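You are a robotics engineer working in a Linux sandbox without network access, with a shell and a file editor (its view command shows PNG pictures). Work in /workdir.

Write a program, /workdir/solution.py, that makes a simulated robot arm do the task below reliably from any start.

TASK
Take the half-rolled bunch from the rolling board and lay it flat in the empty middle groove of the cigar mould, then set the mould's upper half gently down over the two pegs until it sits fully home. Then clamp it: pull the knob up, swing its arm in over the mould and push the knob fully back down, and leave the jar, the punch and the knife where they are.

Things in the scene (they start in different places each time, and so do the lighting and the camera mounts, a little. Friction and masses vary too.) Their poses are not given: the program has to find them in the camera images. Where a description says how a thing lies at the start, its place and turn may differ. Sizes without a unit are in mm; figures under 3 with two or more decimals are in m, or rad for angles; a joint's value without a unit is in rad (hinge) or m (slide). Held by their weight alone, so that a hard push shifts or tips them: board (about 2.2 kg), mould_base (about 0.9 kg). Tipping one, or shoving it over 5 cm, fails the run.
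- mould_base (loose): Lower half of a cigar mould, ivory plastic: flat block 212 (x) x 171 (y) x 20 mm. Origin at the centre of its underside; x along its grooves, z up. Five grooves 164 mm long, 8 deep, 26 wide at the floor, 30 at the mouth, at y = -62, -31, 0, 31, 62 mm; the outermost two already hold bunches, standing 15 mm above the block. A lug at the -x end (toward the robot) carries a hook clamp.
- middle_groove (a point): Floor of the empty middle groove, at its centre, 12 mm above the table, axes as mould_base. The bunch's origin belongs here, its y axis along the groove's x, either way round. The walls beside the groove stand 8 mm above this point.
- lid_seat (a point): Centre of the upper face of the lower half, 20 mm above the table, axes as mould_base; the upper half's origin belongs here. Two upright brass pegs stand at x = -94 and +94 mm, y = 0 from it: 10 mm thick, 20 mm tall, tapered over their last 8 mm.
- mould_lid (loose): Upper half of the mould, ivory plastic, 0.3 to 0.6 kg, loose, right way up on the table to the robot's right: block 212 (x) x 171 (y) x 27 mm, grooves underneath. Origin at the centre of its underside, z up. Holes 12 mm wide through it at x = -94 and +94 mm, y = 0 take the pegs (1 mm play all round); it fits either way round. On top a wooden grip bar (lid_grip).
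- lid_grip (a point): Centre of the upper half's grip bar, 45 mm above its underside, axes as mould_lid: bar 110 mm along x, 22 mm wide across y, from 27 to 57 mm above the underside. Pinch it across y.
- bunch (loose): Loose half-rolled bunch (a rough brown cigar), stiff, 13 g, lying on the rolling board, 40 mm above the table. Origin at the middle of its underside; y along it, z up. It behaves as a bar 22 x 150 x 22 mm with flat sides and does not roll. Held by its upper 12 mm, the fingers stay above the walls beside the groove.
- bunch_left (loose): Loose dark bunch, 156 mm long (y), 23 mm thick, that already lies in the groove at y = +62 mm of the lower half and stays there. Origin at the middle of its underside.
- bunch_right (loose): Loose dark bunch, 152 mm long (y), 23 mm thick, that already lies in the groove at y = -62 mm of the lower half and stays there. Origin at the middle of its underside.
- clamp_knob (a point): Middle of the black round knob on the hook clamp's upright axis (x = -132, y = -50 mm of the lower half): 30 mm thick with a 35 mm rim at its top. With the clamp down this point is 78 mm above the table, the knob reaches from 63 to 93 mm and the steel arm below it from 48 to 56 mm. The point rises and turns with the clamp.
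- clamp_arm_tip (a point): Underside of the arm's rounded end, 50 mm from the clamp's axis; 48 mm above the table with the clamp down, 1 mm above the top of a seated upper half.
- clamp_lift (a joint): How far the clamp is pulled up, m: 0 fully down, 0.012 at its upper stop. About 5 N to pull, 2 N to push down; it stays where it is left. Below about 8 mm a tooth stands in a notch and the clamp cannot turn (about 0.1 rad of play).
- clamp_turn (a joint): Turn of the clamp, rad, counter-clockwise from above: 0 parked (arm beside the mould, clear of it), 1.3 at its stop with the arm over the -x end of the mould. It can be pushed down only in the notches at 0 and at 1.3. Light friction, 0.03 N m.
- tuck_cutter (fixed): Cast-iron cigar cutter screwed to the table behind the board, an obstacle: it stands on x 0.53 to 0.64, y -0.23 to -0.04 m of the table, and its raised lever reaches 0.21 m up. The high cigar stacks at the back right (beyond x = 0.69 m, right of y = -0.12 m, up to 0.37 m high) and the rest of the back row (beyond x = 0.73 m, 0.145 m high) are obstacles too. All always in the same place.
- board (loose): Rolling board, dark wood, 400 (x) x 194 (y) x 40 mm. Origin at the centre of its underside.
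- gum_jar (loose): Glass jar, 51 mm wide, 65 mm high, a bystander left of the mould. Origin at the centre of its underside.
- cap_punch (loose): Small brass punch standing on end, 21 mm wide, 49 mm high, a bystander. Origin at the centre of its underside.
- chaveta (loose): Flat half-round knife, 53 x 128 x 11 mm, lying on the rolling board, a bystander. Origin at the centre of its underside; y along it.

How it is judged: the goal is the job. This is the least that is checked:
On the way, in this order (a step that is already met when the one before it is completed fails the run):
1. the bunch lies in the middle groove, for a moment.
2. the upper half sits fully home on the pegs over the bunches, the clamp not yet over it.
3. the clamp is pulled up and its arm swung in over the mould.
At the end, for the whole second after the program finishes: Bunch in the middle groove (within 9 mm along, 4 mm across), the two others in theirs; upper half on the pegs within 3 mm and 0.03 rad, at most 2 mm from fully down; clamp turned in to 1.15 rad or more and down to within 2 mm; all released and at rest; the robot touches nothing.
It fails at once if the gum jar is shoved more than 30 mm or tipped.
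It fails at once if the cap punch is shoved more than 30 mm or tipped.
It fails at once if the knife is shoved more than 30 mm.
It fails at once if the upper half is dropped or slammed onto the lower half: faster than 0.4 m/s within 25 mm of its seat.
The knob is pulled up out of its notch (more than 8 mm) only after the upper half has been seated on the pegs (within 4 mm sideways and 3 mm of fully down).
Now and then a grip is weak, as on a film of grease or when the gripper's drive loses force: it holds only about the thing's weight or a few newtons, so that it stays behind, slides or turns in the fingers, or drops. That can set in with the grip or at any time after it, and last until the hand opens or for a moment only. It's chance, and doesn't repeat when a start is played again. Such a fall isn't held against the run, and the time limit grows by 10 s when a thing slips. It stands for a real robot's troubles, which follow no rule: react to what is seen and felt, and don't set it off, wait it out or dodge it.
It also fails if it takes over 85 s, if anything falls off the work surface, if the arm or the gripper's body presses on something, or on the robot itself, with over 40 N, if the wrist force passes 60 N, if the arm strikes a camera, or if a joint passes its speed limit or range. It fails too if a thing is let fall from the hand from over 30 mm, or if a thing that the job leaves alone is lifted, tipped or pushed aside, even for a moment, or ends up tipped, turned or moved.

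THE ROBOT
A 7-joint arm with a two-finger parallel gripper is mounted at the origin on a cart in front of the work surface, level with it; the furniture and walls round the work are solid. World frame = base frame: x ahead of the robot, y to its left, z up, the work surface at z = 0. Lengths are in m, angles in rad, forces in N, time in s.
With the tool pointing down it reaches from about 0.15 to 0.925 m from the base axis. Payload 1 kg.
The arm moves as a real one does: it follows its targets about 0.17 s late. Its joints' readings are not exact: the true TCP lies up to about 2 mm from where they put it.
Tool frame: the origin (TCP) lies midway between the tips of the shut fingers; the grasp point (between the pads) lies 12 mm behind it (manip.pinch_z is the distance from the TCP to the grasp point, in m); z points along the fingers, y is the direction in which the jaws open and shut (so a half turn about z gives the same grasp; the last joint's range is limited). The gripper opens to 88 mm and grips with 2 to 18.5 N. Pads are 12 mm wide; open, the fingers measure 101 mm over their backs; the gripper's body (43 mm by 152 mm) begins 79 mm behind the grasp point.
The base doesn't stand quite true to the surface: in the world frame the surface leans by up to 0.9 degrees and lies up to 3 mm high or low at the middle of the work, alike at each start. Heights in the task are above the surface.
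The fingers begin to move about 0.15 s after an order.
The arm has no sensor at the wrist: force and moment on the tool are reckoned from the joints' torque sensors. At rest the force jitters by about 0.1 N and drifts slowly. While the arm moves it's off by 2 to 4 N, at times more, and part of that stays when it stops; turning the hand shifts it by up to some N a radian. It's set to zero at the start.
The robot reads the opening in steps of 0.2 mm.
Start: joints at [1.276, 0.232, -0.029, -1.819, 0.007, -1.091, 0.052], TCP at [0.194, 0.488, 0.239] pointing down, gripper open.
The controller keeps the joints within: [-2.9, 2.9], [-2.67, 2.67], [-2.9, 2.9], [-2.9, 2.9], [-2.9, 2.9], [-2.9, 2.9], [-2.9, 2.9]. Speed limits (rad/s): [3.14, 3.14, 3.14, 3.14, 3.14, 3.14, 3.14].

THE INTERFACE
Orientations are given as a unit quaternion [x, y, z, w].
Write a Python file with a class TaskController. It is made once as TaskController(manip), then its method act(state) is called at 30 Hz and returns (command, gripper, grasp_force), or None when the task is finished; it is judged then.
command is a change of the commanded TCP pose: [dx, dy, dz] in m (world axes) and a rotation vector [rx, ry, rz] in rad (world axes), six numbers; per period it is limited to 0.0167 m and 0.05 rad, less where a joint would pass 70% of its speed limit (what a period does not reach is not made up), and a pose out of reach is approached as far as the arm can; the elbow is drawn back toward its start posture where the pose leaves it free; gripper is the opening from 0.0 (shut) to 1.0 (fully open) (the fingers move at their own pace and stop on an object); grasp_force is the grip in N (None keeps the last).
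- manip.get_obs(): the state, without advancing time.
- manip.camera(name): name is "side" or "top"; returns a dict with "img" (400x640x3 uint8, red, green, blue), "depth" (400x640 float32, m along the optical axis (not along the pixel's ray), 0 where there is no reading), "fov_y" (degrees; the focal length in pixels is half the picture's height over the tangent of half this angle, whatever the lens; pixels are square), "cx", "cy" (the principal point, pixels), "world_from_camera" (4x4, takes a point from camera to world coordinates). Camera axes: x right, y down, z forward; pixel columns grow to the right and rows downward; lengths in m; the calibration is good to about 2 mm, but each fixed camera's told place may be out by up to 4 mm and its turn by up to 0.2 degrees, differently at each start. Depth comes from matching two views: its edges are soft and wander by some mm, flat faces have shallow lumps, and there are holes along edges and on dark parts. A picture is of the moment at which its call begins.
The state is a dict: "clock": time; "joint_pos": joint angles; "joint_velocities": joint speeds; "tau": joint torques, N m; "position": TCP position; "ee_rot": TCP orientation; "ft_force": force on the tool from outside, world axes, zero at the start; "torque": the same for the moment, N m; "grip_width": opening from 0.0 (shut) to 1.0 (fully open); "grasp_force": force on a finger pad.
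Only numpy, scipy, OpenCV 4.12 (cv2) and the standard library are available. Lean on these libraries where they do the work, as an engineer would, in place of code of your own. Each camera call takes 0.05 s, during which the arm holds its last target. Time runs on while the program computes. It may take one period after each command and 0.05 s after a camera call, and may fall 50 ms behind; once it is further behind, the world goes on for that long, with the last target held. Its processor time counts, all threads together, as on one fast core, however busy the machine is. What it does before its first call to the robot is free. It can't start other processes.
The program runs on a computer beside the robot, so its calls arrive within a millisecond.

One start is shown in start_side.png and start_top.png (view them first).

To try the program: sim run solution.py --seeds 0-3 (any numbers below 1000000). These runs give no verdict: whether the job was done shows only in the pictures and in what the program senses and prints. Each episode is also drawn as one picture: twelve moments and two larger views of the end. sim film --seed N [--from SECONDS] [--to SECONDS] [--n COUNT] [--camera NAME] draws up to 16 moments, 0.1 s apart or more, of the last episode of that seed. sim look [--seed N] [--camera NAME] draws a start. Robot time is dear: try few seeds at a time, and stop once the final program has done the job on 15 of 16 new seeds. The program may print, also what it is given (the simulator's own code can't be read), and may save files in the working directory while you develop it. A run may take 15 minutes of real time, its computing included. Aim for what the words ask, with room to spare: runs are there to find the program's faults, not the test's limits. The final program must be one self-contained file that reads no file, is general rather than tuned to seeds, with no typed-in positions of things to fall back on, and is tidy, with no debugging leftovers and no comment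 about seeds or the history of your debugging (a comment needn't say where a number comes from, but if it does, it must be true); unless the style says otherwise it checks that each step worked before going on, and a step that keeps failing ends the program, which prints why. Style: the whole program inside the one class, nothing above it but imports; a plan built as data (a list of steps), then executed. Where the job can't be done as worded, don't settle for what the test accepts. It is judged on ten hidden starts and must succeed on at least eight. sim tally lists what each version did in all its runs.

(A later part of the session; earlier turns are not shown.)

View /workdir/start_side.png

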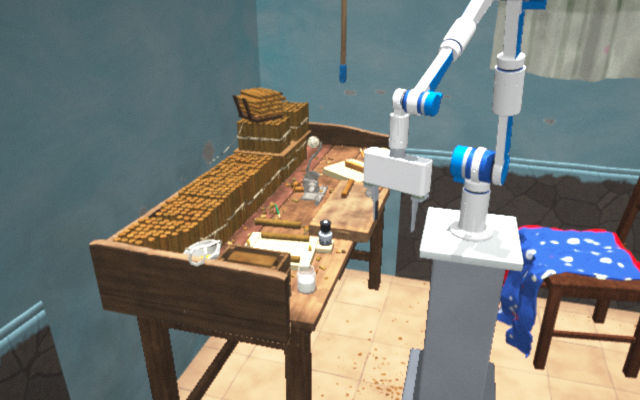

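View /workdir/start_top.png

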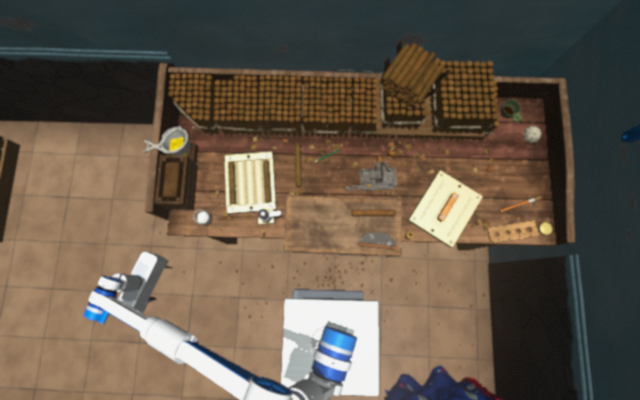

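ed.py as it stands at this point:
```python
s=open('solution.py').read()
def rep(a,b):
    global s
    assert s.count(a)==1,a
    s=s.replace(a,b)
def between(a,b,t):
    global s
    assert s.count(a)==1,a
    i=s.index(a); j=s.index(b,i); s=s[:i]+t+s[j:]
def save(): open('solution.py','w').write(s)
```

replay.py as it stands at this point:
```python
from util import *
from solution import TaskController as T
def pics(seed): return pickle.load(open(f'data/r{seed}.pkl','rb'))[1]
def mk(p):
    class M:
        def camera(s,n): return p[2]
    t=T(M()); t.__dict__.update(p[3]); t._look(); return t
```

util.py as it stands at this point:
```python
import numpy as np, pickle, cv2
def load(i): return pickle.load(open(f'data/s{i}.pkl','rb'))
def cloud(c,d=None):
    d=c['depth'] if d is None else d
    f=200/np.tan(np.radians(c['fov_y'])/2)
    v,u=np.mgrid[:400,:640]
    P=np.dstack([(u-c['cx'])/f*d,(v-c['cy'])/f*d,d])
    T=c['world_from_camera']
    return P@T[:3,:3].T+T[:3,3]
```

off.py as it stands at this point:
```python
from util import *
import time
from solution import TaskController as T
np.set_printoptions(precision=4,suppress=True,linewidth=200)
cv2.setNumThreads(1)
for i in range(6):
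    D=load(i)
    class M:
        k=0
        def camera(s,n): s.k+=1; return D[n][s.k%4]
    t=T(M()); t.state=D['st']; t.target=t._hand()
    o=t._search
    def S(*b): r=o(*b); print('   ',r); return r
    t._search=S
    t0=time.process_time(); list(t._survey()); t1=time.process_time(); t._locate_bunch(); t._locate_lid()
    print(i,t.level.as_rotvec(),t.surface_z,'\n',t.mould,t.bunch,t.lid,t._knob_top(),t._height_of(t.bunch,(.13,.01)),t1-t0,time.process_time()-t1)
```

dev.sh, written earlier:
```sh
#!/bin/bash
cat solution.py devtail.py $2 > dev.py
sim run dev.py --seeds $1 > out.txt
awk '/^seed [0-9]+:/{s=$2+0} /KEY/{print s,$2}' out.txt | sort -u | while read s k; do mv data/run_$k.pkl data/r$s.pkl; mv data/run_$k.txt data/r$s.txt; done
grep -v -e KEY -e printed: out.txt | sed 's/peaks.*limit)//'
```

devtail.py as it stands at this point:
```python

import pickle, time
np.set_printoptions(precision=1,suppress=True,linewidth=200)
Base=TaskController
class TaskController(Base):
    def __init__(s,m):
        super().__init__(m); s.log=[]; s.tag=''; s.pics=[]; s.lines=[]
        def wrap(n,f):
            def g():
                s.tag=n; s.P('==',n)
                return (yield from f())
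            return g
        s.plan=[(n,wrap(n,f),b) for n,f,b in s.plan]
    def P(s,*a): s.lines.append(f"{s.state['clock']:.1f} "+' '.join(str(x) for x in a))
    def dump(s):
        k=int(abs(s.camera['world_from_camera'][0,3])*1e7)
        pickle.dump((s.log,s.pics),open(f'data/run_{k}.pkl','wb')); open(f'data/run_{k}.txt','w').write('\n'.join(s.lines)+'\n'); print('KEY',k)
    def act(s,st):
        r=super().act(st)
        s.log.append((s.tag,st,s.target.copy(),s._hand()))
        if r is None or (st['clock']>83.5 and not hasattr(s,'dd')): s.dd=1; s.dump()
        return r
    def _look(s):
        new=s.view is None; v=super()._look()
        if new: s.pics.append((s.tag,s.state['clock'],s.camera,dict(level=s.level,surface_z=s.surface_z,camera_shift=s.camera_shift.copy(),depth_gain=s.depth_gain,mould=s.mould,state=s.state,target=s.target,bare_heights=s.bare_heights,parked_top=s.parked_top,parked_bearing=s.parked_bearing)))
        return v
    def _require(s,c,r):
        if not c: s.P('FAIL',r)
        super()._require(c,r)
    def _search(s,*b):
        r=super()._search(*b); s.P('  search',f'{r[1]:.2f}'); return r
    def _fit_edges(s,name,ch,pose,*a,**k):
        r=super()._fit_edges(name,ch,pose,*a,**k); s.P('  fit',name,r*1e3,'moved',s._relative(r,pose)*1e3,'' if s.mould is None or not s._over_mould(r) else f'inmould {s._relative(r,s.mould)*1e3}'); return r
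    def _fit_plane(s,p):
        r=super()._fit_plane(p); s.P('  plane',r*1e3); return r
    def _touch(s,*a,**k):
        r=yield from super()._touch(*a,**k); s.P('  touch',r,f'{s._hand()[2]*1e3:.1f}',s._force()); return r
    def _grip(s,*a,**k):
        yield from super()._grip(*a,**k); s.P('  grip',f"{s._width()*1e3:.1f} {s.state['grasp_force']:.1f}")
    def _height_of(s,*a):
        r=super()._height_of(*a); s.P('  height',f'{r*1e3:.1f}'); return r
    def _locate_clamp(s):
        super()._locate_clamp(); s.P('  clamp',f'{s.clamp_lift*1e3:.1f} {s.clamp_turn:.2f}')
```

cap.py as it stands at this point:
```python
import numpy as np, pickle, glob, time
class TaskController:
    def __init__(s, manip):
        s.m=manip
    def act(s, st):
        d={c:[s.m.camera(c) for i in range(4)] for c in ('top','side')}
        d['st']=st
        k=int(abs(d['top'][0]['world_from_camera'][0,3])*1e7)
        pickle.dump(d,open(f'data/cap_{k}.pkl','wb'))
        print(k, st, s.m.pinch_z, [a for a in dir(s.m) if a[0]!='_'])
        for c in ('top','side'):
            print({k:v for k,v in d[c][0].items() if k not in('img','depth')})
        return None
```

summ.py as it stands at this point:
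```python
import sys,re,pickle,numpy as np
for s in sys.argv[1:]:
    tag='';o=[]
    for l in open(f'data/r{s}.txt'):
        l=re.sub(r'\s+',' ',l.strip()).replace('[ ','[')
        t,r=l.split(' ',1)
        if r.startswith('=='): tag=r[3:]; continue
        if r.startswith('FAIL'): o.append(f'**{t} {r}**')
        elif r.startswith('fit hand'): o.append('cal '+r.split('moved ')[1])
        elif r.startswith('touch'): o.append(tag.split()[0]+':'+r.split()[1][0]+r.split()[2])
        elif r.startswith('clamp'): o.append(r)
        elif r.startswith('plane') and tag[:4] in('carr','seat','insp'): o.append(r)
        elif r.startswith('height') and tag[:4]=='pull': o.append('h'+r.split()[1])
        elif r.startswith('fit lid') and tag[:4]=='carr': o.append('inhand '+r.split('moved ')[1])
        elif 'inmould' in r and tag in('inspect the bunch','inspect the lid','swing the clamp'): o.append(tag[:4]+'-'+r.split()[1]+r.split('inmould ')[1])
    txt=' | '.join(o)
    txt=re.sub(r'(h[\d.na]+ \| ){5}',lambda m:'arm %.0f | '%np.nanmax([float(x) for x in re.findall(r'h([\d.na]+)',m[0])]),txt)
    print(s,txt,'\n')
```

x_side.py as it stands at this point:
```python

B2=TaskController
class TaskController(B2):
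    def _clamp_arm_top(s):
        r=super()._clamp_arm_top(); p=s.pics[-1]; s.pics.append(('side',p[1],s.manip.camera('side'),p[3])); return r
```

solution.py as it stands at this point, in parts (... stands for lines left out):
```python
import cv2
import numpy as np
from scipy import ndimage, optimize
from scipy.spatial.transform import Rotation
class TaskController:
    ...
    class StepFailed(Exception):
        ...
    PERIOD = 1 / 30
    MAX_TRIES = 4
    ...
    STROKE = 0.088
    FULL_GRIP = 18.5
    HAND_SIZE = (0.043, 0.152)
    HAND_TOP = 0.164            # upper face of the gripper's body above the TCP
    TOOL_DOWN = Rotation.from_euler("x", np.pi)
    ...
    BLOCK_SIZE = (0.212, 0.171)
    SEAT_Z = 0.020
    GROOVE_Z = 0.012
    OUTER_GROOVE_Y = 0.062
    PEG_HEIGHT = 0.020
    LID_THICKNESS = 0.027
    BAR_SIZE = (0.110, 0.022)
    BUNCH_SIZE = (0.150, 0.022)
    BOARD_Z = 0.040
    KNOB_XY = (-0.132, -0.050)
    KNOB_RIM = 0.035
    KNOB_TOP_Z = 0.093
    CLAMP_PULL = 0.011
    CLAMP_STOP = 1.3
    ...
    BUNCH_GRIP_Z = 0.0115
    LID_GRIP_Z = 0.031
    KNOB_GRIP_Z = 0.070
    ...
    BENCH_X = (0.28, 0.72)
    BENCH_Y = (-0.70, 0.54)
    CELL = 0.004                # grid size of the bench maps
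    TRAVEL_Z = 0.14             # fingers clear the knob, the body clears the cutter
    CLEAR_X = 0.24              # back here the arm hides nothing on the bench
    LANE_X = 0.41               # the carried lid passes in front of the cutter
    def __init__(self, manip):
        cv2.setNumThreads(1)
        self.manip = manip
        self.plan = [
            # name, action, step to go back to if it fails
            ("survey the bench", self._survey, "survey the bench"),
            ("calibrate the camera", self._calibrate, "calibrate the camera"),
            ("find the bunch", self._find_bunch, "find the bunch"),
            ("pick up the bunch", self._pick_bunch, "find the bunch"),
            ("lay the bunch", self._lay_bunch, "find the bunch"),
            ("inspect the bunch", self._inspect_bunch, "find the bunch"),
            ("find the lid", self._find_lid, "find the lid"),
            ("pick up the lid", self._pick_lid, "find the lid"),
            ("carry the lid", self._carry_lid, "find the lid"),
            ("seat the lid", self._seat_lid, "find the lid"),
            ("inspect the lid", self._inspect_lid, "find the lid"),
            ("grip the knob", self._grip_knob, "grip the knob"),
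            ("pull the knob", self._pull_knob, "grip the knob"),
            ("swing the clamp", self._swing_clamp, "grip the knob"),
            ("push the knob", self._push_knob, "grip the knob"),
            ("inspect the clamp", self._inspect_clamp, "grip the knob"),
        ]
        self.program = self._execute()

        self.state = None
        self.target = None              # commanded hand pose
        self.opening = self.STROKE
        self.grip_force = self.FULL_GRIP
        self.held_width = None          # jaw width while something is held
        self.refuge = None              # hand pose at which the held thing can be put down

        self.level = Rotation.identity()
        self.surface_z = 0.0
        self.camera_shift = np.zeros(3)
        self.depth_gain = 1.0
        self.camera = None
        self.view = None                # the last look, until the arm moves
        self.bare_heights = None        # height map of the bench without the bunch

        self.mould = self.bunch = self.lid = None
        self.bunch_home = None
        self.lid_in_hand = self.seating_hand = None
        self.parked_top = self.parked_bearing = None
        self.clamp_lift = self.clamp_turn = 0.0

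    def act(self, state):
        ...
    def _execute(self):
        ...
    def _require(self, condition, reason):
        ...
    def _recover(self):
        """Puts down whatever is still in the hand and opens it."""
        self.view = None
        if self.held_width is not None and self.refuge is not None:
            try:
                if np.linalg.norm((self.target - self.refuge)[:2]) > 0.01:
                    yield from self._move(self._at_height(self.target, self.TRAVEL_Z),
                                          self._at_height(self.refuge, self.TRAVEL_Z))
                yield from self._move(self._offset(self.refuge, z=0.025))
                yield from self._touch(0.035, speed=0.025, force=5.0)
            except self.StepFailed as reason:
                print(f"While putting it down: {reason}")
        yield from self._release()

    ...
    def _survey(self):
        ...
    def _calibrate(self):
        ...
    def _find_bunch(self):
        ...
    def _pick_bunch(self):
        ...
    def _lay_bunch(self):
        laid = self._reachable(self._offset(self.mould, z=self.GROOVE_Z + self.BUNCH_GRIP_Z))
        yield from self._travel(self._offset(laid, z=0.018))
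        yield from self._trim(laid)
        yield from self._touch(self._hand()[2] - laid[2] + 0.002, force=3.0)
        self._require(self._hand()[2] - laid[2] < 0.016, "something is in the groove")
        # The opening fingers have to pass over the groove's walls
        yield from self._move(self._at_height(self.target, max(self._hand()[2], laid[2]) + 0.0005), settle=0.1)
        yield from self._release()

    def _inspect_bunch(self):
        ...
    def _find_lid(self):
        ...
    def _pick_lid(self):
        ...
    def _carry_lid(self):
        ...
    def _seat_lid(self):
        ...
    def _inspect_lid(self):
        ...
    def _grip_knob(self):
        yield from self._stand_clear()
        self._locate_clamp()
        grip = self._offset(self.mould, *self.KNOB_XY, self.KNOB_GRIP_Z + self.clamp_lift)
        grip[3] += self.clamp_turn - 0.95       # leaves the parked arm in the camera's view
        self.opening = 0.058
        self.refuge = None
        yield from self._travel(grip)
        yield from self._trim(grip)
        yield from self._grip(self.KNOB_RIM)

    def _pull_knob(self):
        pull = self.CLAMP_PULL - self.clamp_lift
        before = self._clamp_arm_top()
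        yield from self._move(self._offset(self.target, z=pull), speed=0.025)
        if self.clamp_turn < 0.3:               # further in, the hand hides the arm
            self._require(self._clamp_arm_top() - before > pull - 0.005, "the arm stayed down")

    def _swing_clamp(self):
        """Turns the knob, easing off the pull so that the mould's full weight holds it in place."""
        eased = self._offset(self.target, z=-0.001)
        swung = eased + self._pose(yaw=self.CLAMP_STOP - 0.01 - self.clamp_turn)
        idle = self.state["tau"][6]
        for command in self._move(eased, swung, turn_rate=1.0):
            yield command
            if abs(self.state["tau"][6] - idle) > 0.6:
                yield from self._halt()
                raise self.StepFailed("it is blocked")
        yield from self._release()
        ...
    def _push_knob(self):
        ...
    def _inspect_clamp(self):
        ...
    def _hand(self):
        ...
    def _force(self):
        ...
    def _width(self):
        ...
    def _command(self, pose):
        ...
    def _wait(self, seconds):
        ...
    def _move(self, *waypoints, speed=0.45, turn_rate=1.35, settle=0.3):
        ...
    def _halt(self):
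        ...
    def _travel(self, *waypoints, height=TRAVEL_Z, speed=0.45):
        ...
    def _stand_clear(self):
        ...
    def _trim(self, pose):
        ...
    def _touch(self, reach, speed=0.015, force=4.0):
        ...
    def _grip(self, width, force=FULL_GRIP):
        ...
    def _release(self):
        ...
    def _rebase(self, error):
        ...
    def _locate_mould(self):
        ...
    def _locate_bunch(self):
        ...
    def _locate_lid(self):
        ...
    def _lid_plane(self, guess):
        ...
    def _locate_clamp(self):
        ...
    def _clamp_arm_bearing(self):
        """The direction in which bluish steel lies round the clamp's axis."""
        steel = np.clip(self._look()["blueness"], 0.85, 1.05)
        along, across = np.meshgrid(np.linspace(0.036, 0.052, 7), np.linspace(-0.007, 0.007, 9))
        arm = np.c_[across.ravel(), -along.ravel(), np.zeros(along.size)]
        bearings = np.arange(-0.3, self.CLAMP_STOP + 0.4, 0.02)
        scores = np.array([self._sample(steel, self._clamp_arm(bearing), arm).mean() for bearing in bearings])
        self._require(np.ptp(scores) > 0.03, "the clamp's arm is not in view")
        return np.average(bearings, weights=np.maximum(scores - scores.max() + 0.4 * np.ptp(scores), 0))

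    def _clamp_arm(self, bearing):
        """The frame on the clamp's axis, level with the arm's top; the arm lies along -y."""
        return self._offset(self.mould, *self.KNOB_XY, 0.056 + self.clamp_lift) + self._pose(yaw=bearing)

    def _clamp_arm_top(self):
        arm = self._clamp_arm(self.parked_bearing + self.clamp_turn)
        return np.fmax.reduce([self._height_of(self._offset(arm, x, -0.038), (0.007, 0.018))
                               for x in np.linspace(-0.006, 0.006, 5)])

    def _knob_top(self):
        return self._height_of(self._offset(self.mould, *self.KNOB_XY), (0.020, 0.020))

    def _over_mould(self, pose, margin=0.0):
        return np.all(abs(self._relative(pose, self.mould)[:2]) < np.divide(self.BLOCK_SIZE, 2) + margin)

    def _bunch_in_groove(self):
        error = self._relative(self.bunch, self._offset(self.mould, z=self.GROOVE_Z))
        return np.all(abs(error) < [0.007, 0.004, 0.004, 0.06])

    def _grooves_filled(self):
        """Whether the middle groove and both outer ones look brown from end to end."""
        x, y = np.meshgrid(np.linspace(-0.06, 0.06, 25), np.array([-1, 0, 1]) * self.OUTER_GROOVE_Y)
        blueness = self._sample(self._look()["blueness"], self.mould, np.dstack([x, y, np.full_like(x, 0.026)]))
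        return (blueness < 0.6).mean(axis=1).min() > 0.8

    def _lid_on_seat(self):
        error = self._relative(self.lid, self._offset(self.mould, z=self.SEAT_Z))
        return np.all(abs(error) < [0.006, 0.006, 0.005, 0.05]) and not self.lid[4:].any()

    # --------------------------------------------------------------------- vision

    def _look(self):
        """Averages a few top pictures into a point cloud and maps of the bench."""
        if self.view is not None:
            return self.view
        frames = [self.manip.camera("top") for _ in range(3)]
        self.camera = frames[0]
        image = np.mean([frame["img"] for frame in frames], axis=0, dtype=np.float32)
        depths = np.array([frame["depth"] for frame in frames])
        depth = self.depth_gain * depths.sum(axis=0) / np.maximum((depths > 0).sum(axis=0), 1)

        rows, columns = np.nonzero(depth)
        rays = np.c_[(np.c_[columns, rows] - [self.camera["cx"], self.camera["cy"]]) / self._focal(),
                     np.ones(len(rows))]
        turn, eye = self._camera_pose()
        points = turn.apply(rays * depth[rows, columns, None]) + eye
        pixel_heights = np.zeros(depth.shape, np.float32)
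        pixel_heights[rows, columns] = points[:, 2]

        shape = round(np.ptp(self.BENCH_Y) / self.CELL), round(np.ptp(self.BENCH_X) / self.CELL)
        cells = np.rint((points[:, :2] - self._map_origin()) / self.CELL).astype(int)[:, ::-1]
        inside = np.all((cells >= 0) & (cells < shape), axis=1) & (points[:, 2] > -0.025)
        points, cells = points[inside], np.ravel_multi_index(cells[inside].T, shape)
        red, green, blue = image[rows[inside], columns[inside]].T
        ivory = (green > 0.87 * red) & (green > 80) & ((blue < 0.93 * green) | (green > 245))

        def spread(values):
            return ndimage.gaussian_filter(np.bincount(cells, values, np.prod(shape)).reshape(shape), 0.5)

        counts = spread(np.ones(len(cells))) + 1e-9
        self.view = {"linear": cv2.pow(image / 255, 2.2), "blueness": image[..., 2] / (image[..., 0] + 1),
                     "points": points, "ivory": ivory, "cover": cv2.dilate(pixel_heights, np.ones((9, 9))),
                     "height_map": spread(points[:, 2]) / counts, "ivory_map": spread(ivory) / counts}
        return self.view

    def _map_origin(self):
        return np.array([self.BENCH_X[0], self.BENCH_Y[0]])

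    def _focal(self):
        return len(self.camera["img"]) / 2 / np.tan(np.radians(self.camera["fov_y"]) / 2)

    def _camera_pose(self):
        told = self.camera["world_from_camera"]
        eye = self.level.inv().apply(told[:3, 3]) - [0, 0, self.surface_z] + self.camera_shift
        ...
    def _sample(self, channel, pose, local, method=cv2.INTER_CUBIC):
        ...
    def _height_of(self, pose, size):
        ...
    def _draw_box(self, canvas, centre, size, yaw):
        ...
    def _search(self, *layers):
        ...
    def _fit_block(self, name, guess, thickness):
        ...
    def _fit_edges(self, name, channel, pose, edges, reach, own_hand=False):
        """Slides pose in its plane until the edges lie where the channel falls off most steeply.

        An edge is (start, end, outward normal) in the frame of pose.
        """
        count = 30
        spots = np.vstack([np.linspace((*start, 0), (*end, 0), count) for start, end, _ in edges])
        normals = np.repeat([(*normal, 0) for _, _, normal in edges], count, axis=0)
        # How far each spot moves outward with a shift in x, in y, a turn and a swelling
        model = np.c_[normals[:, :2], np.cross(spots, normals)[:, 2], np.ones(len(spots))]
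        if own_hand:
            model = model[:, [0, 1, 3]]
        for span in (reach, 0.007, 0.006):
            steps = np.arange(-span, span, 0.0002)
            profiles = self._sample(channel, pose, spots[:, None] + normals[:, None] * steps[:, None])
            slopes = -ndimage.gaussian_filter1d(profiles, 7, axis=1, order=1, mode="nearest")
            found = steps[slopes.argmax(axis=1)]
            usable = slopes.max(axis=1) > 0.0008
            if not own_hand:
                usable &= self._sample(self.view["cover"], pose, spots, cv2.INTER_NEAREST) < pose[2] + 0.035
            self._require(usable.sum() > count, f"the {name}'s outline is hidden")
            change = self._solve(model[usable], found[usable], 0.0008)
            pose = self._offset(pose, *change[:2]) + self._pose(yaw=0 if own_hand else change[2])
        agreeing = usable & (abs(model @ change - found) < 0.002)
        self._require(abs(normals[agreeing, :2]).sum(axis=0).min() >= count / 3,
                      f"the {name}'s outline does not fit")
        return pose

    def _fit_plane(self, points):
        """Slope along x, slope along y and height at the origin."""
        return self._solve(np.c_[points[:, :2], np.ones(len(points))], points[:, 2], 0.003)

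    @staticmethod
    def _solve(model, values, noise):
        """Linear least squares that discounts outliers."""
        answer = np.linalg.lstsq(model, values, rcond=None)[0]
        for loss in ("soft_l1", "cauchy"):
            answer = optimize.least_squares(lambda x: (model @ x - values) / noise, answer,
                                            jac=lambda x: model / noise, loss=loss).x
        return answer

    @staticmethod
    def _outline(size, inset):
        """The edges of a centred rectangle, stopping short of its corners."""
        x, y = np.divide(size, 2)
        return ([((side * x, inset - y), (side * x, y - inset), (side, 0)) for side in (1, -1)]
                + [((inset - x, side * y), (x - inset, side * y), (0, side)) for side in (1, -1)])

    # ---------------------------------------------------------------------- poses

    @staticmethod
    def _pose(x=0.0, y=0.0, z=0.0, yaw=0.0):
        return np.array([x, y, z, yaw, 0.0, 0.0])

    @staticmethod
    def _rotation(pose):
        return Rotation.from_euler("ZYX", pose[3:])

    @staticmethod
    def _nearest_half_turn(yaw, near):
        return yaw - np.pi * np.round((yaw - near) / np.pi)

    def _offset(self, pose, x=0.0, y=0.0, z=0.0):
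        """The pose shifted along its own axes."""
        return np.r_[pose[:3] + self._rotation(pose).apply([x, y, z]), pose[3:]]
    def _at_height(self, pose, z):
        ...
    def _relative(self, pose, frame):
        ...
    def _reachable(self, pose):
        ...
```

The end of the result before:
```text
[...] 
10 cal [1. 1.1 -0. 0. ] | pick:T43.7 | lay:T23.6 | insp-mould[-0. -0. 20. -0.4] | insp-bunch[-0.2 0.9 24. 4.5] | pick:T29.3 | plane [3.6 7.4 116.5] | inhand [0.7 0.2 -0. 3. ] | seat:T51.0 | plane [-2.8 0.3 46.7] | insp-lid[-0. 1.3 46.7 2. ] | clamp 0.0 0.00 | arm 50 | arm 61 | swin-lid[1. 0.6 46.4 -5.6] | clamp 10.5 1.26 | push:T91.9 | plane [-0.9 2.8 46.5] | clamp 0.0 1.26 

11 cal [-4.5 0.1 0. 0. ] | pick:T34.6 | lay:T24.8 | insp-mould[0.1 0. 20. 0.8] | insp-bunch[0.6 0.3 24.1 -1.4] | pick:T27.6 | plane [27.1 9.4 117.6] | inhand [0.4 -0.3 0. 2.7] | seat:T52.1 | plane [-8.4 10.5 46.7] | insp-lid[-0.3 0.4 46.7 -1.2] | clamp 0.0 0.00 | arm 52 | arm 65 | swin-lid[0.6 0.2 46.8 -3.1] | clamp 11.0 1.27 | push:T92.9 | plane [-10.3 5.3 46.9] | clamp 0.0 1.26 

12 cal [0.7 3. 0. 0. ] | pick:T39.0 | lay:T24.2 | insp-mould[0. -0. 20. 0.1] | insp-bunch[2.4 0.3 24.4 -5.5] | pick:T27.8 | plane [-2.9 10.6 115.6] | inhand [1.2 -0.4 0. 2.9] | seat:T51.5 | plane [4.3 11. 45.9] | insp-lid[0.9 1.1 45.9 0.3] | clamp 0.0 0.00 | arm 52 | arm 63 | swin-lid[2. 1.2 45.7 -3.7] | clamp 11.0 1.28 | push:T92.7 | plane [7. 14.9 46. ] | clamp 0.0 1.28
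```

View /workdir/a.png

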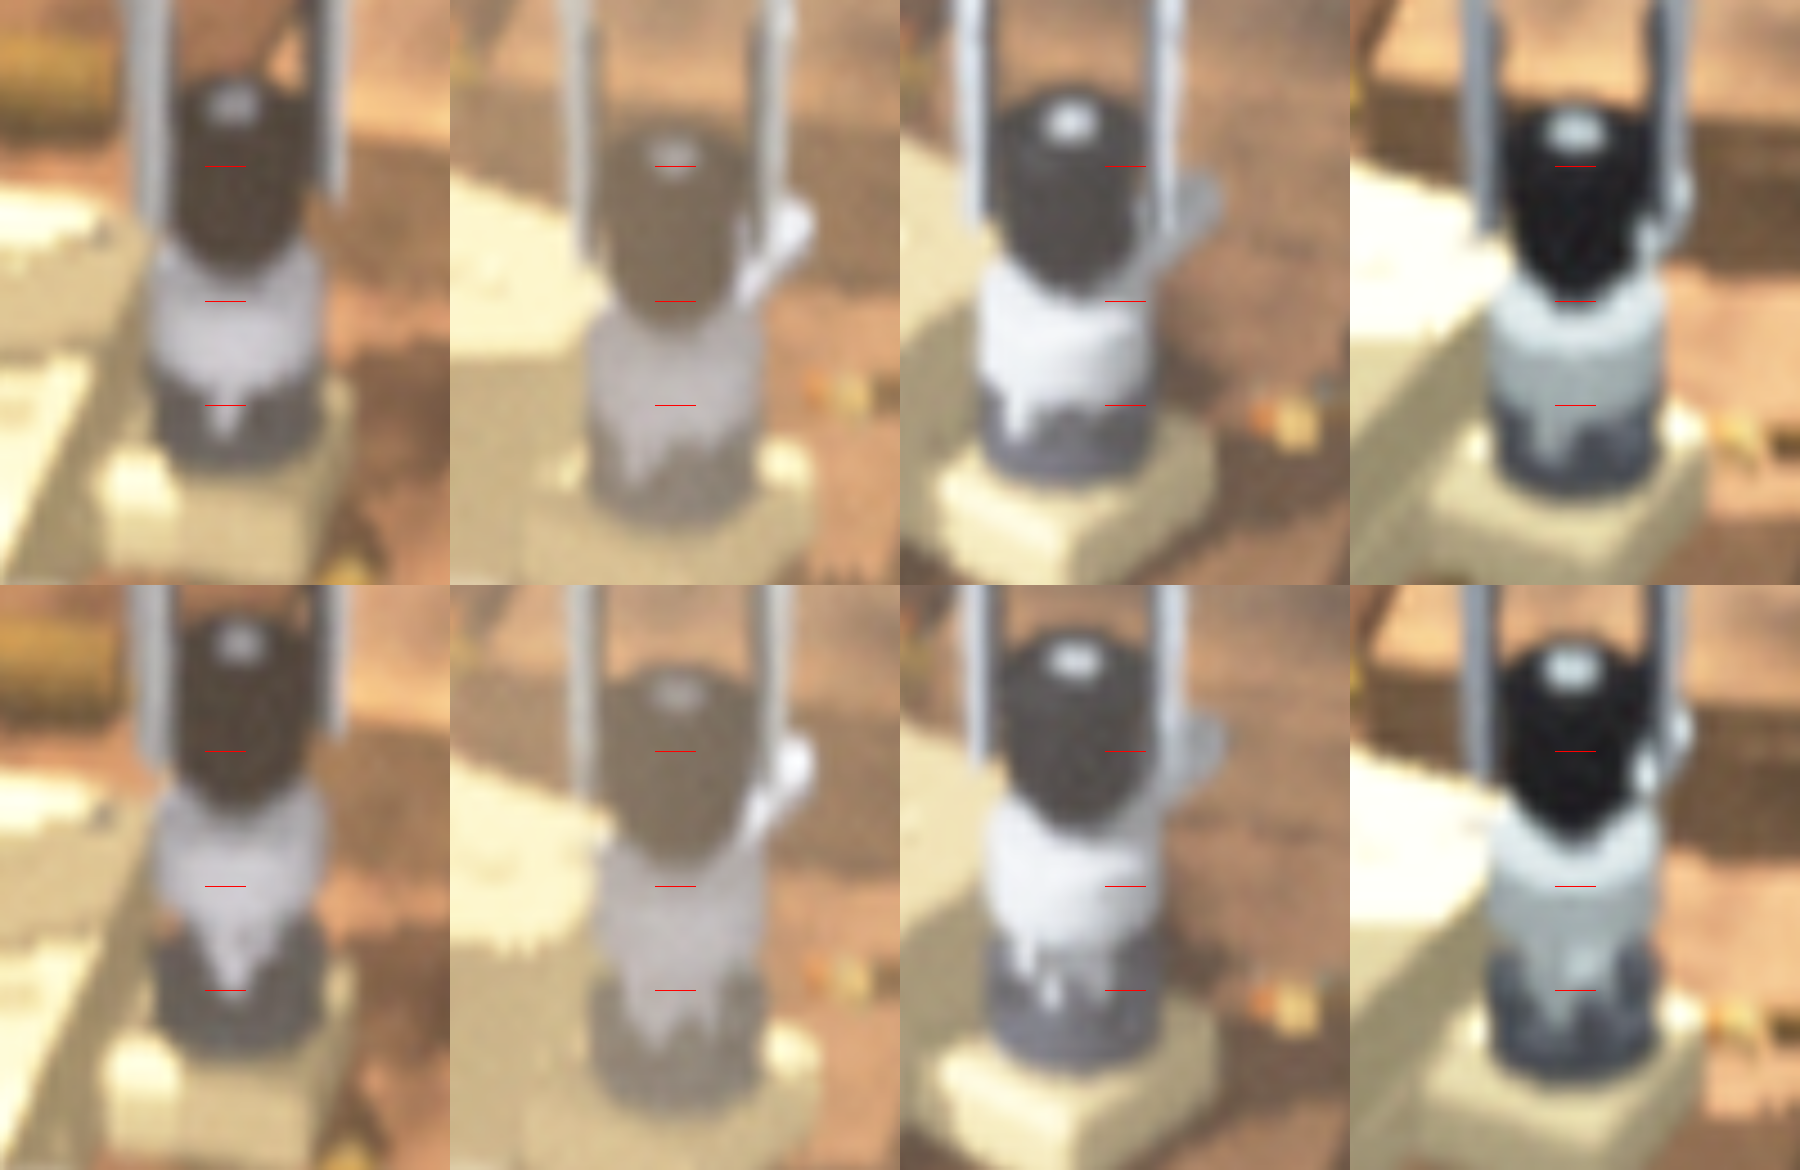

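```bash
cd /workdir; python3 - <<'E'
from ed import *
rep("self.clamp_turn - 0.95       # leaves the parked arm in the camera's view","self.clamp_turn - self.CLAMP_STOP    # the side camera looks between the fingers")
between("    def _pull_knob","        yield from self._release()\n        yield from self._stand_clear()",'''    def _pull_knob(self):
        before = self._knob_from_side()
        yield from self._move(self._offset(self.target, z=self.CLAMP_PULL - self.clamp_lift), speed=0.025)
        if self.clamp_turn < 0.3:                       # turned further, it is out of the notch anyway
            lift = self.clamp_lift + self._knob_rise(before, self._knob_from_side())
            self._require(lift > 0.0085, f"it came up only {lift * 1000:.0f} mm")

    def _swing_clamp(self):
        """Turns the knob, easing off the pull so that the mould's weight holds it in place."""
        eased = self._offset(self.target, z=-0.001)
        swung = eased + self._pose(yaw=self.CLAMP_STOP - 0.01 - self.clamp_turn)
        yield from self._move(eased, swung, turn_rate=1.0)
''')
between("    def _clamp_arm_top","    def _knob_top",'''    def _knob_from_side(self):
        """The side picture of the clamp, upright, at 1 mm per pixel."""
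        camera = self.manip.camera("side")
        foot = self._offset(self.mould, *self.KNOB_XY)
        x, y, _ = self._camera_pose(camera)[1] - foot[:3]
        foot[3] = np.arctan2(y, x)
        up, across = np.mgrid[140:20:-1, -35:35] / 1000
        plane = np.dstack([np.full_like(up, self.KNOB_RIM / 2), across, up])
        return cv2.merge([self._sample(colour, foot, plane, camera) for colour in cv2.split(camera["img"])])

    @staticmethod
    def _knob_rise(before, after):
        """How far the black knob on its pale hub has risen between two side pictures."""
        red, _, blue = cv2.split(before.astype(np.float32))
        hub, knob = cv2.blur(blue, (18, 10)), cv2.blur(red, (22, 22))
        joint = hub[65:100, 17:54] - 2 * knob[49:84, 17:54]
        column, row = np.add(cv2.minMaxLoc(joint)[3], (17, 60))
        patch = before[row - 42:row + 10, column - 9:column + 9]
        window = after[row - 58:row + 14, column - 14:column + 14]
        return (16 - cv2.minMaxLoc(cv2.matchTemplate(window, patch, cv2.TM_CCOEFF_NORMED))[3][1]) / 1000

''')
between("    def _focal","    def _height_of",'''    @staticmethod
    def _focal(camera):
        return len(camera["img"]) / 2 / np.tan(np.radians(camera["fov_y"]) / 2)

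    def _camera_pose(self, camera=None):
        """Turn and place of a camera in the bench frame; by default the calibrated top one."""
        told = (camera or self.camera)["world_from_camera"]
        eye = self.level.inv().apply(told[:3, 3]) - [0, 0, self.surface_z]
        return self.level.inv() * Rotation.from_matrix(told[:3, :3]), eye if camera else eye + self.camera_shift

    def _sample(self, channel, pose, local, camera=None, method=cv2.INTER_CUBIC):
        """The picture's values at points given in the frame of pose."""
        turn, eye = self._camera_pose(camera)
        camera = camera or self.camera
        rays = turn.inv().apply(self._rotation(pose).apply(local.reshape(-1, 3)) + pose[:3] - eye)
        pixels = rays[:, :2] / rays[:, 2:] * self._focal(camera) + [camera["cx"], camera["cy"]]
        return cv2.remap(channel, pixels[None].astype(np.float32), None, method).reshape(local.shape[:-1])

''')
rep('''        rays = np.c_[(np.c_[columns, rows] - [self.camera["cx"], self.camera["cy"]]) / self._focal(),
                     np.ones(len(rows))]''','''        pixels = np.c_[columns, rows] - [self.camera["cx"], self.camera["cy"]]
        rays = np.c_[pixels / self._focal(self.camera), np.ones(len(rows))]''')
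rep('''                usable &= self._sample(self.view["cover"], pose, spots, cv2.INTER_NEAREST) < pose[2] + 0.035''','''                cover = self._sample(self.view["cover"], pose, spots, method=cv2.INTER_NEAREST)
                usable &= cover < pose[2] + 0.035''')
save()
E
cat >> devtail.py <<'E'
    def _knob_rise(s,a,b):
        r=super()._knob_rise(a,b); s.P('  clamp-rise',r); return r
E
cat > e8.py <<'E'
from replay import *
for s in (8,10,11,12):
    im=[mk(p)._knob_from_side() for p in pics(s) if p[0]=='side']
    print(T._knob_rise(im[0],im[1]),T._knob_rise(im[0],im[0]),T._knob_rise(im[1],im[1]))
E
python3 e8.py
cat > cap.py <<'E'
import pickle
class TaskController:
    def __init__(s, manip): s.m=manip
    def act(s, st):
        d={'top':[s.m.camera('top') for i in range(3)],'side':[s.m.camera('side')],'st':st}
        k=int(abs(d['top'][0]['world_from_camera'][0,3])*1e7)
        pickle.dump(d,open(f'data/cap_{k}.pkl','wb')); print('KEY',k)
E
sim run cap.py --seeds 20-49 | awk '/^seed [0-9]+:/{s=$2+0} /KEY/{print s,$2}' | while read s k; do mv data/cap_$k.pkl data/s$s.pkl; done
cat > off.py <<'E'
from util import *
from solution import TaskController as T
np.set_printoptions(precision=3,suppress=True,linewidth=200,floatmode='fixed',sign=' ')
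tl=[]
for i in range(20,50):
    D=load(i)
    class M:
        k=0
        def camera(s,n): s.k+=1; return D[n][s.k%3]
    t=T(M()); t.state=D['st']; t.target=t._hand()
    o=t._search; sc=[]
    def S(*b): r=o(*b); sc.append(r[1]); return r
    t._search=S
    tl.append(D['top'][0]['img'][105:290,150:530,::-1])
    try:
        list(t._survey()); t._locate_bunch(); t._locate_lid()
        x,y=np.meshgrid(np.linspace(-.06,.06,25),np.array([-1,0,1])*.062)
        b=np.median(t._sample(t.view['blueness'],t.mould,np.dstack([x,y,0*x+.026])),1)
        print(i,np.array(sc),t.mould[[0,1,3]],t.bunch[[0,1,3]],t.lid[[0,1,3,4]],b,f'{t._clamp_arm_bearing():.2f} {t._knob_top():.3f}')
    except T.StepFailed as e: print(i,sc,e)
cv2.imwrite('a.png',np.vstack([np.hstack(tl[i:i+5]) for i in range(0,30,5)]))
E
python3 off.py
```

View /workdir/a.png

```text
0.01 0.0 0.0
0.011 0.0 0.0
0.01 0.0 0.0
0.011 0.0 0.0
20 [ 0.999  0.902  1.854] [ 0.533  0.308 -0.086] [ 0.418 -0.044 -1.546] [ 0.493 -0.416 -0.069  0.000] [ 0.426  0.755  0.420] 0.10 0.093
21 [ 1.044  0.954  1.793] [ 0.555  0.301 -0.347] [ 0.442  0.035  1.428] [ 0.549 -0.434 -0.041  0.000] [ 0.470  0.815  0.456] 0.09 0.091
22 [ 1.033  0.940  1.802] [ 0.572  0.316 -0.010] [ 0.426  0.004  1.211] [ 0.545 -0.401  0.028  0.000] [ 0.379  0.803  0.379] 0.10 0.092
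23 [ 1.046  0.959  1.758] [ 0.556  0.307 -0.336] [ 0.461  0.018  1.451] [ 0.509 -0.376 -0.347  0.000] [ 0.394  0.691  0.394] 0.10 0.093
24 [ 0.986  0.930  1.731] [ 0.542  0.318  0.042] [ 0.464 -0.109 -1.463] [ 0.528 -0.381  0.270  0.000] [ 0.429  0.858  0.407] 0.07 0.092
25 [ 1.021  0.911  1.843] [ 0.527  0.305 -0.178] [ 0.457 -0.005 -1.513] [ 0.532 -0.445 -0.603  0.000] [ 0.455  0.761  0.445] 0.11 0.091
26 [ 1.042  0.900  1.714] [ 0.564  0.311  0.024] [ 0.464  0.014 -1.038] [ 0.491 -0.412 -0.202  0.000] [ 0.442  0.814  0.427] 0.09 0.090
27 [ 1.018  0.886  1.795] [ 0.568  0.316 -0.205] [ 0.417  0.066 -0.880] [ 0.537 -0.375  0.626  0.000] [ 0.397  0.807  0.393] 0.07 0.090
28 [ 1.035  0.933  1.692] [ 0.587  0.348  0.097] [ 0.459  0.054  1.136] [ 0.510 -0.422  0.425  0.000] [ 0.412  0.843  0.409] 0.11 0.094
29 [ 1.014  0.908  1.813] [ 0.556  0.357 -0.238] [ 0.453 -0.020 -0.975] [ 0.501 -0.329  0.024  0.000] [ 0.395  0.789  0.397] 0.10 0.092
30 [ 1.004  0.855  1.772] [ 0.561  0.316 -0.044] [ 0.458 -0.001 -1.005] [ 0.513 -0.385  1.146  0.000] [ 0.447  0.814  0.442] 0.11 0.093
31 [ 1.022  0.945  1.742] [ 0.537  0.327 -0.166] [ 0.424 -0.003 -1.267] [ 0.480 -0.418 -0.012  0.000] [ 0.385  0.845  0.383] 0.10 0.091
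32 [ 0.988  0.899  1.687] [ 0.530  0.352 -0.208] [ 0.443  0.057  1.206] [ 0.539 -0.331 -0.694  0.000] [ 0.410  0.865  0.406] 0.10 0.090
33 [ 0.983  0.855  1.795] [ 0.550  0.347 -0.249] [ 0.440 -0.042 -1.180] [ 0.557 -0.350 -0.128  0.000] [ 0.420  0.876  0.413] 0.06 0.093
34 [ 1.012  0.940  1.742] [ 0.531  0.310 -0.036] [ 0.453 -0.116 -1.379] [ 0.513 -0.447 -0.396  0.000] [ 0.445  0.776  0.435] 0.10 0.091
35 [ 1.052  0.904  1.779] [ 0.564  0.352  0.168] [ 0.464  0.086  0.962] [ 0.556 -0.451  0.587  0.000] [ 0.467  0.779  0.462] 0.10 0.092
36 [ 1.040  0.916  1.735] [ 0.526  0.331 -0.158] [ 0.456  0.002  1.268] [ 0.506 -0.398  0.183  0.000] [ 0.414  0.765  0.404] 0.09 0.091
37 [ 1.032  0.862  1.795] [ 0.594  0.288  0.018] [ 0.438  0.034 -1.045] [ 0.551 -0.450 -1.097  0.000] [ 0.395  0.805  0.388] 0.12 0.090
38 [ 1.020  0.976  1.761] [ 0.596  0.313 -0.017] [ 0.456  0.042  1.310] [ 0.467 -0.375  0.304  0.000] [ 0.432  0.787  0.421] 0.06 0.092
39 [ 1.019  0.821  1.723] [ 0.577  0.337 -0.217] [ 0.462 -0.000  1.015] [ 0.539 -0.385 -0.105  0.000] [ 0.394  0.814  0.391] 0.12 0.093
40 [ 1.018  0.947  1.805] [ 0.545  0.305 -0.367] [ 0.457  0.043  1.090] [ 0.510 -0.451 -0.350  0.000] [ 0.452  0.822  0.436] 0.09 0.093
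41 [ 1.030  0.882  1.711] [ 0.534  0.317  0.096] [ 0.417  0.018 -1.093] [ 0.537 -0.377  0.477  0.000] [ 0.462  0.806  0.434] 0.08 0.092
42 [ 1.028  0.925  1.732] [ 0.576  0.319  0.018] [ 0.445 -0.040  1.188] [ 0.536 -0.418 -0.732  0.000] [ 0.471  0.834  0.457] 0.10 0.091
43 [ 1.053  0.878  1.751] [ 0.533  0.308  0.105] [ 0.419  0.094  0.651] [ 0.530 -0.412  0.482  0.000] [ 0.373  0.779  0.366] 0.11 0.092
44 [ 1.041  0.929  1.711] [ 0.555  0.352  0.182] [ 0.472 -0.014  1.089] [ 0.477 -0.405 -0.356  0.000] [ 0.396  0.779  0.390] 0.10 0.092
45 [ 1.038  0.876  1.730] [ 0.562  0.339  0.085] [ 0.470 -0.030  0.931] [ 0.516 -0.426 -0.305  0.000] [ 0.411  0.733  0.406] 0.09 0.091
46 [ 1.033  0.971  1.768] [ 0.532  0.340 -0.284] [ 0.427  0.025 -1.464] [ 0.535 -0.430 -0.491  0.000] [ 0.382  0.813  0.377] 0.11 0.092
47 [ 1.015  0.857  1.719] [ 0.566  0.361 -0.338] [ 0.421  0.098 -0.750] [ 0.535 -0.336  0.353  0.000] [ 0.412  0.839  0.406] 0.10 0.093
48 [ 1.038  0.853  1.741] [ 0.527  0.317  0.020] [ 0.431  0.071  1.037] [ 0.537 -0.443 -0.345  0.000] [ 0.375  0.772  0.371] 0.10 0.092
49 [ 1.041  0.879  1.797] [ 0.571  0.330 -0.029] [ 0.465  0.042 -1.581] [ 0.498 -0.422  0.036  0.000] [ 0.454  0.794  0.445] 0.11 0.092
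```

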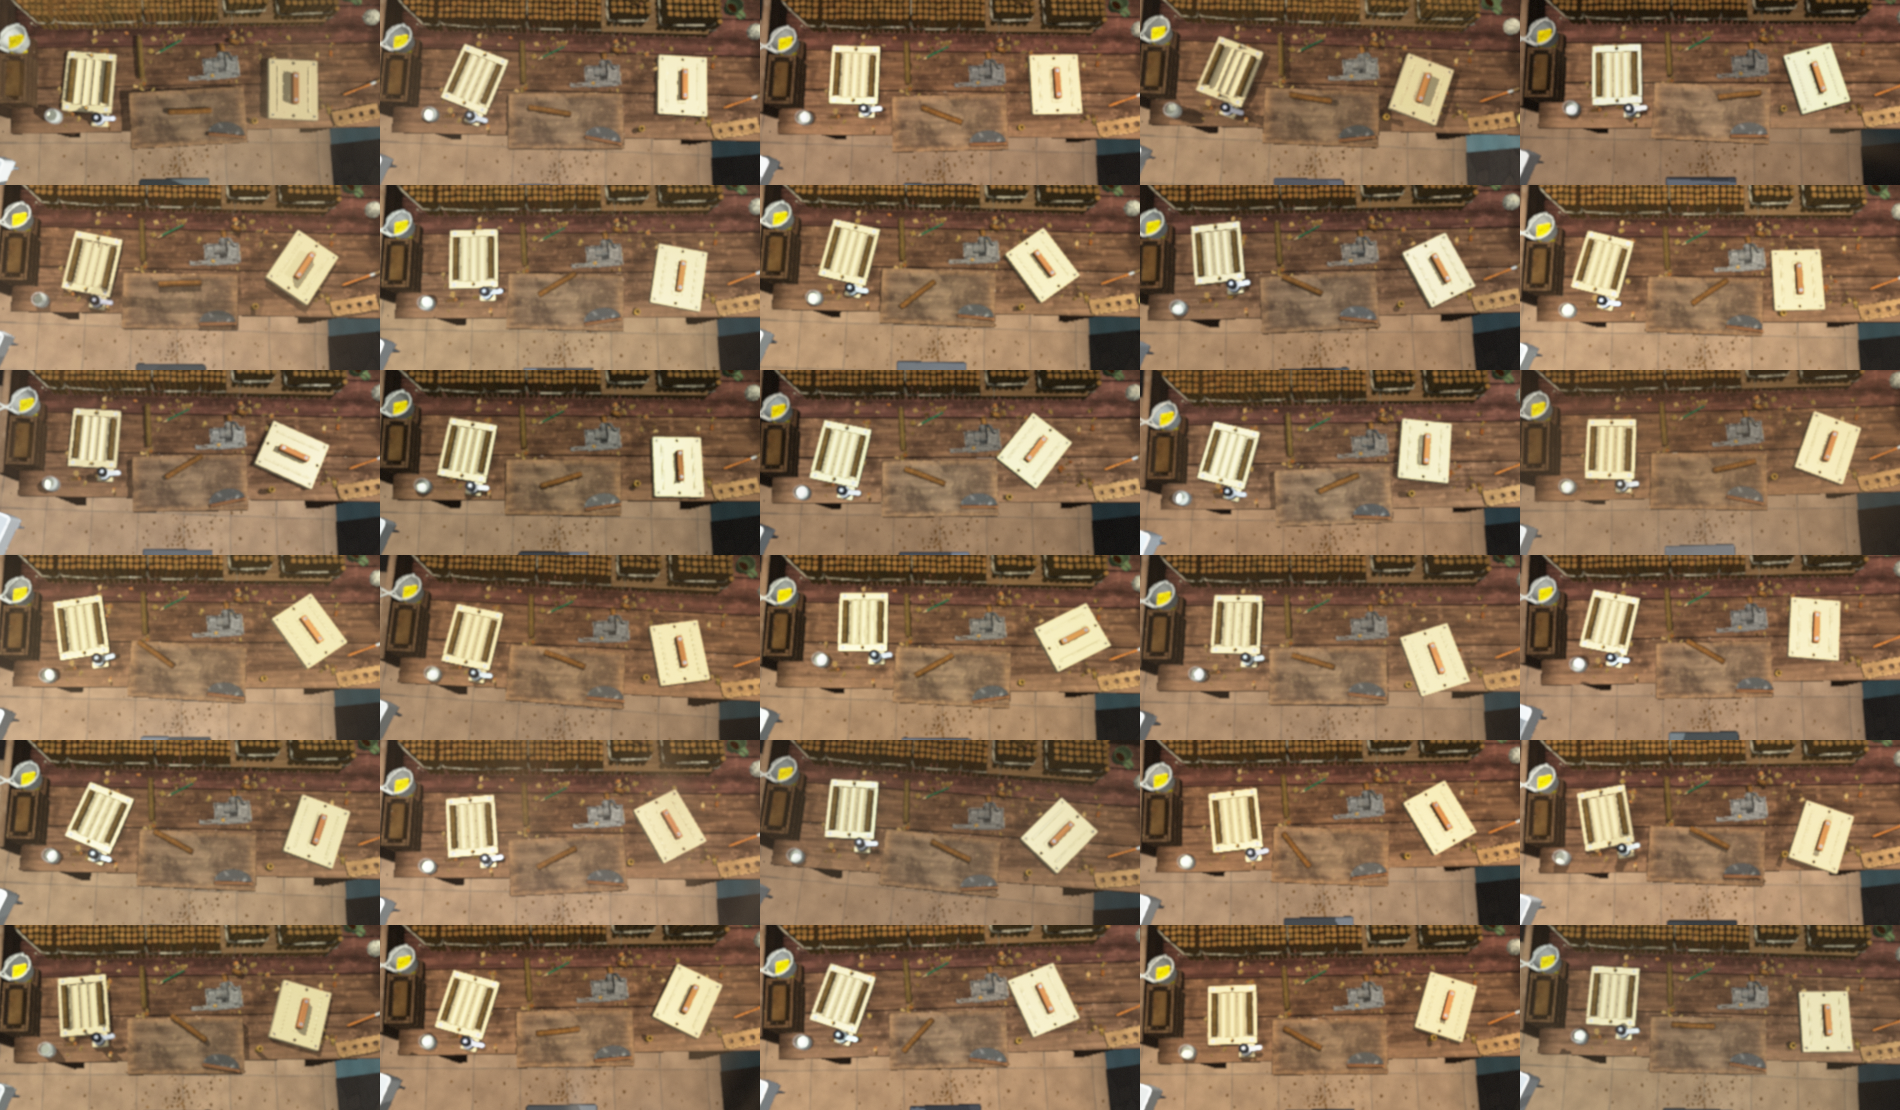

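```bash
cd /workdir; python3 - <<'E'
from ed import *
between("    def _grooves_filled","    def _lid_on_seat",'''    def _grooves_filled(self):
        """Whether a bunch stands out of the middle groove and both outer ones, at either end."""
        return all(0.004 < self._height_of(self._offset(self.mould, x, y), (0.06, 0.010)) - self.SEAT_Z < 0.021
                   for x in (-0.035, 0.035) for y in (-self.OUTER_GROOVE_Y, 0, self.OUTER_GROOVE_Y))

''')
rep('''        steel = np.clip(self._look()["blueness"], 0.85, 1.05)
''','''        blueness = self._look()["blueness"]
        rim = np.linspace((-0.094, 0.015, self.SEAT_Z), (-0.094, 0.055, self.SEAT_Z), 9)
        ivory = np.median(self._sample(blueness, self.mould, rim * [-1, 1, 1]))
        steel = np.clip(blueness - ivory, 0, 0.25)
''')
rep("rim = np.linspace((-0.094, 0.015, self.SEAT_Z), (-0.094, 0.055, self.SEAT_Z), 9)","rim = np.linspace((0.094, 0.015, self.SEAT_Z), (0.094, 0.055, self.SEAT_Z), 9)")
rep("rim * [-1, 1, 1]","rim")
rep("np.ptp(scores) > 0.03","np.ptp(scores) > 0.015")
rep("blue < 0.93 * green","blue < 0.95 * green")
save()
E
cat > e9.py <<'E'
from replay import *
np.set_printoptions(precision=1,suppress=True)
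for s in range(2,13):
  for hz in (0,.45):
    o=[]
    for p in pics(s):
        c=dict(p[2]); c['img']=(c['img']*(1-hz)+hz*np.array([185,160,130])).astype('u1'); p=(p[0],p[1],c,p[3])
        try:
            if p[0]=='inspect the bunch': t=mk(p); t._locate_mould(); o.append(round(t._clamp_arm_bearing(),2))
            if p[0]=='inspect the bunch' and s in(8,10,11,12): t._locate_bunch(); o.append(t._relative(t.bunch,t.mould)*1e3)
            if p[0]=='find the bunch' and p[1]<6: t=mk(p); t._locate_bunch(); o.append(t.bunch[[0,1,3]]*1e3)
            if p[0]=='carry the lid': t=mk(p); o.append(t._grooves_filled())
            if p[0]=='inspect the clamp': t=mk(p); t._locate_clamp(); o.append(round(t._clamp_arm_bearing(),2))
        except T.StepFailed as e: o.append(e)
    print(s,hz,*o)
E
python3 e9.py
cat > mkfault.py <<'E'
import sys
kind,tag,dt=sys.argv[1],sys.argv[2],float(sys.argv[3]); dur=float(sys.argv[4]) if len(sys.argv)>4 else 99
print(f'''
B2=TaskController
class TaskController(B2):
    t0=None; over=False
    def act(s,st):
        r=super().act(st)
        if r is None or s.over: return r
        if s.t0 is None and s.tag.startswith({tag!r}): s.t0=st['clock']+{dt}
        if s.t0 is not None and st['clock']>s.t0:
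            if s.opening>0 or st['clock']>s.t0+{dur}: s.over=True; return r
            return (r[0],.33,r[2]) if {kind!r}=='open' else (r[0],r[1],2.)
        return r
''')
E
f(){ s=$1; shift; python3 mkfault.py "$@" > x_f.py; echo "## $@"; ./dev.sh $s x_f.py; python3 summ.py $s; }
f 20 open lay 1.5 .25; f 23 weak carry 1.6; f 30 weak pull 0.3 0.7; f 24 weak seat 1.6
```

```text
2 0 [ 441.5  -19.6 1525.1] 0.09 True 1.34
2 0.45 [ 441.7  -19.5 1523.1] 0.09 True 1.35
3 0 [  458.3    76.6 -1485.6] 0.08 True 1.37
3 0.45 [  458.4    76.6 -1485.7] 0.09 True 1.37
4 0 [ 444.8   22.5 1397.5] 0.1 True 1.39
4 0.45 [ 444.9   22.8 1398.6] 0.1 True 1.4
5 0 [ 453.    50.4 1263.4] 0.1 True 1.38
5 0.45 [ 453.    50.1 1261.3] 0.1 True 1.38
6 0 [ 396.1  152.7 -234.5] 0.08 True 1.37
6 0.45 [ 396.5  153.  -235.7] 0.09 True 1.38
7 0 [ 455.8  -58.8 -883.3] 0.06 True 1.36
7 0.45 [ 455.7  -58.5 -880.9] 0.07 True 1.36
8 0 [ 435.5  -35.  1170.1] 0.09 [-1.   0.4 14.6 -0.6] True 1.38
8 0.45 [ 435.5  -35.  1167.5] 0.09 [-0.9  0.6 14.6  0.2] True 1.38
9 0 [ 414.9   68.8 1419.1] 0.09 True 1.36
9 0.45 [ 415.2   69.1 1418. ] 0.09 True 1.36
10 0 [ 453.7   87.5 -946.6] 0.1 [ 0.2  1.2 11.8  3.8] True 1.36
10 0.45 [ 453.5   87.3 -940.1] 0.1 [ 0.2  1.3 11.8  5.8] True 1.35
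11 0 [ 455.   -71.7 1422.1] 0.1 [ 0.7  0.3 13.4 -2.7] True 1.37
11 0.45 [ 455.4  -71.6 1420.7] 0.11 [ 0.6  0.5 13.4 -4. ] True 1.38
12 0 [ 422.4  -61.3 1418.5] 0.09 [ 2.5  0.4 12.9 -5.8] True 1.36
12 0.45 [ 422.5  -61.3 1419.6] 0.09 [ 2.8  0.5 12.9 -5.2] True 1.36
## open lay 1.5 .25
seed 20: ran (47.96 s, 1.56 s of it while the program computed)
  : {'wrist_N': 17.31, 'joint_speed': 0.45}
    12.1 s: could not lay the bunch: it slipped out of the fingers
    Done: the bunch is in the mould, the lid seated and the clamp closed.
seed 20 drawn, picture: /workdir/pics/film_55_20.png
1 run
20 cal [0.1 -3.2 -0. 0. ] | pick:T47.5 | insp-mould[0. 0. 20. 0.] | insp-bunch[3.5 -1.4 25. 2.4] | pick:T26.9 | plane [10.5 -2. 115.6] | inhand [-0.4 -0.7 -0. 1.4] | seat:T53.2 | plane [-7.9 5.8 47.2] | insp-lid[-2.2 -2. 47.2 5.6] | clamp 0.0 0.00 | clamp-rise 0.01 | swin-lid[-0.7 0.5 47.1 -8.5] | clamp 11.0 1.32 | push:T93.6 | plane [-2.6 6.5 46.8] | clamp 0.0 1.31 

## weak carry 1.6
seed 23: ran (51.56 s, 1.36 s of it while the program computed)
  : {'wrist_N': 13.24, 'joint_speed': 0.58}
    Done: the bunch is in the mould, the lid seated and the clamp closed.
seed 23 drawn, picture: /workdir/pics/film_56_23.png
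1 run
23 cal [2.2 -2.4 -0. 0. ] | pick:T40.3 | lay:T24.3 | insp-mould[-0. -0. 20. -0.3] | insp-bunch[-0.1 1.5 24.1 -12.5] | pick:T27.4 | plane [-17.8 11.4 116.5] | inhand [1.2 0.7 -0. 7.4] | seat:T47.3 | plane [-10.8 3.6 46.4] | insp-lid[0.3 -3. 46.4 -1.6] | clamp 0.0 0.00 | clamp-rise 0.011 | swin-lid[4.2 2.6 46.1 -9.4] | clamp 10.4 1.31 | push:T92.9 | plane [-14.3 7.9 46.2] | clamp 0.0 1.29 

## weak pull 0.3 0.7
seed 30: ran (56.73 s, 1.54 s of it while the program computed)
  : {'wrist_N': 14.93, 'joint_speed': 0.65}
    39.7 s: could not pull the knob: it came up only 0 mm
    Done: the bunch is in the mould, the lid seated and the clamp closed.
seed 30 drawn, picture: /workdir/pics/film_57_30.png
1 run
30 cal [-3.5 -2. -0. 0. ] | pick:T38.4 | lay:T27.6 | insp-mould[0.1 -0. 20. 0. ] | insp-bunch[1.4 -0. 25. 6.5] | pick:T27.0 | plane [-5.2 8.5 116.6] | inhand [-0.6 0. -0. 6.2] | seat:T52.2 | plane [-7.2 8.1 47. ] | insp-lid[-0.9 -0.2 47. -4. ] | clamp 0.0 0.00 | clamp-rise 0.0 | **39.7 FAIL it came up only 0 mm** | clamp 0.0 0.00 | clamp-rise 0.011 | swin-lid[-0.1 0.5 47.4 -0.9] | clamp 11.0 1.29 | push:T93.1 | plane [-7.7 2.8 47. ] | clamp 0.0 1.27 

## weak seat 1.6
seed 24: ran (61.38 s, 1.64 s of it while the program computed)
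  : {'wrist_N': 13.37, 'joint_speed': 0.47}
    29.1 s: could not seat the lid: it slipped out of the fingers
    Done: the bunch is in the mould, the lid seated and the clamp closed.
seed 24 drawn, picture: /workdir/pics/film_58_24.png
1 run
24 cal [-2.8 6.4 0. 0. ] | pick:T45.9 | lay:T24.0 | insp-mould[-0. -0.1 20. -0.4] | insp-bunch[-2.1 1.3 23.6 4. ] | pick:T27.9 | plane [7.3 13.2 113.1] | inhand [-0.8 -0.6 -0. 14. ] | pick:T71.3 | plane [9.8 6. 136.7] | inhand [1. -0.3 0. 3.8] | seat:T50.9 | plane [2.1 8.8 46. ] | insp-lid[-1. 1. 46. -4.7] | clamp 0.0 0.00 | clamp-rise 0.01 | swin-lid[0.7 0.8 46.2 -2.8] | clamp 10.9 1.31 | push:T92.0 | plane [-3.4 0.3 46.2] | clamp 0.0 1.31
```

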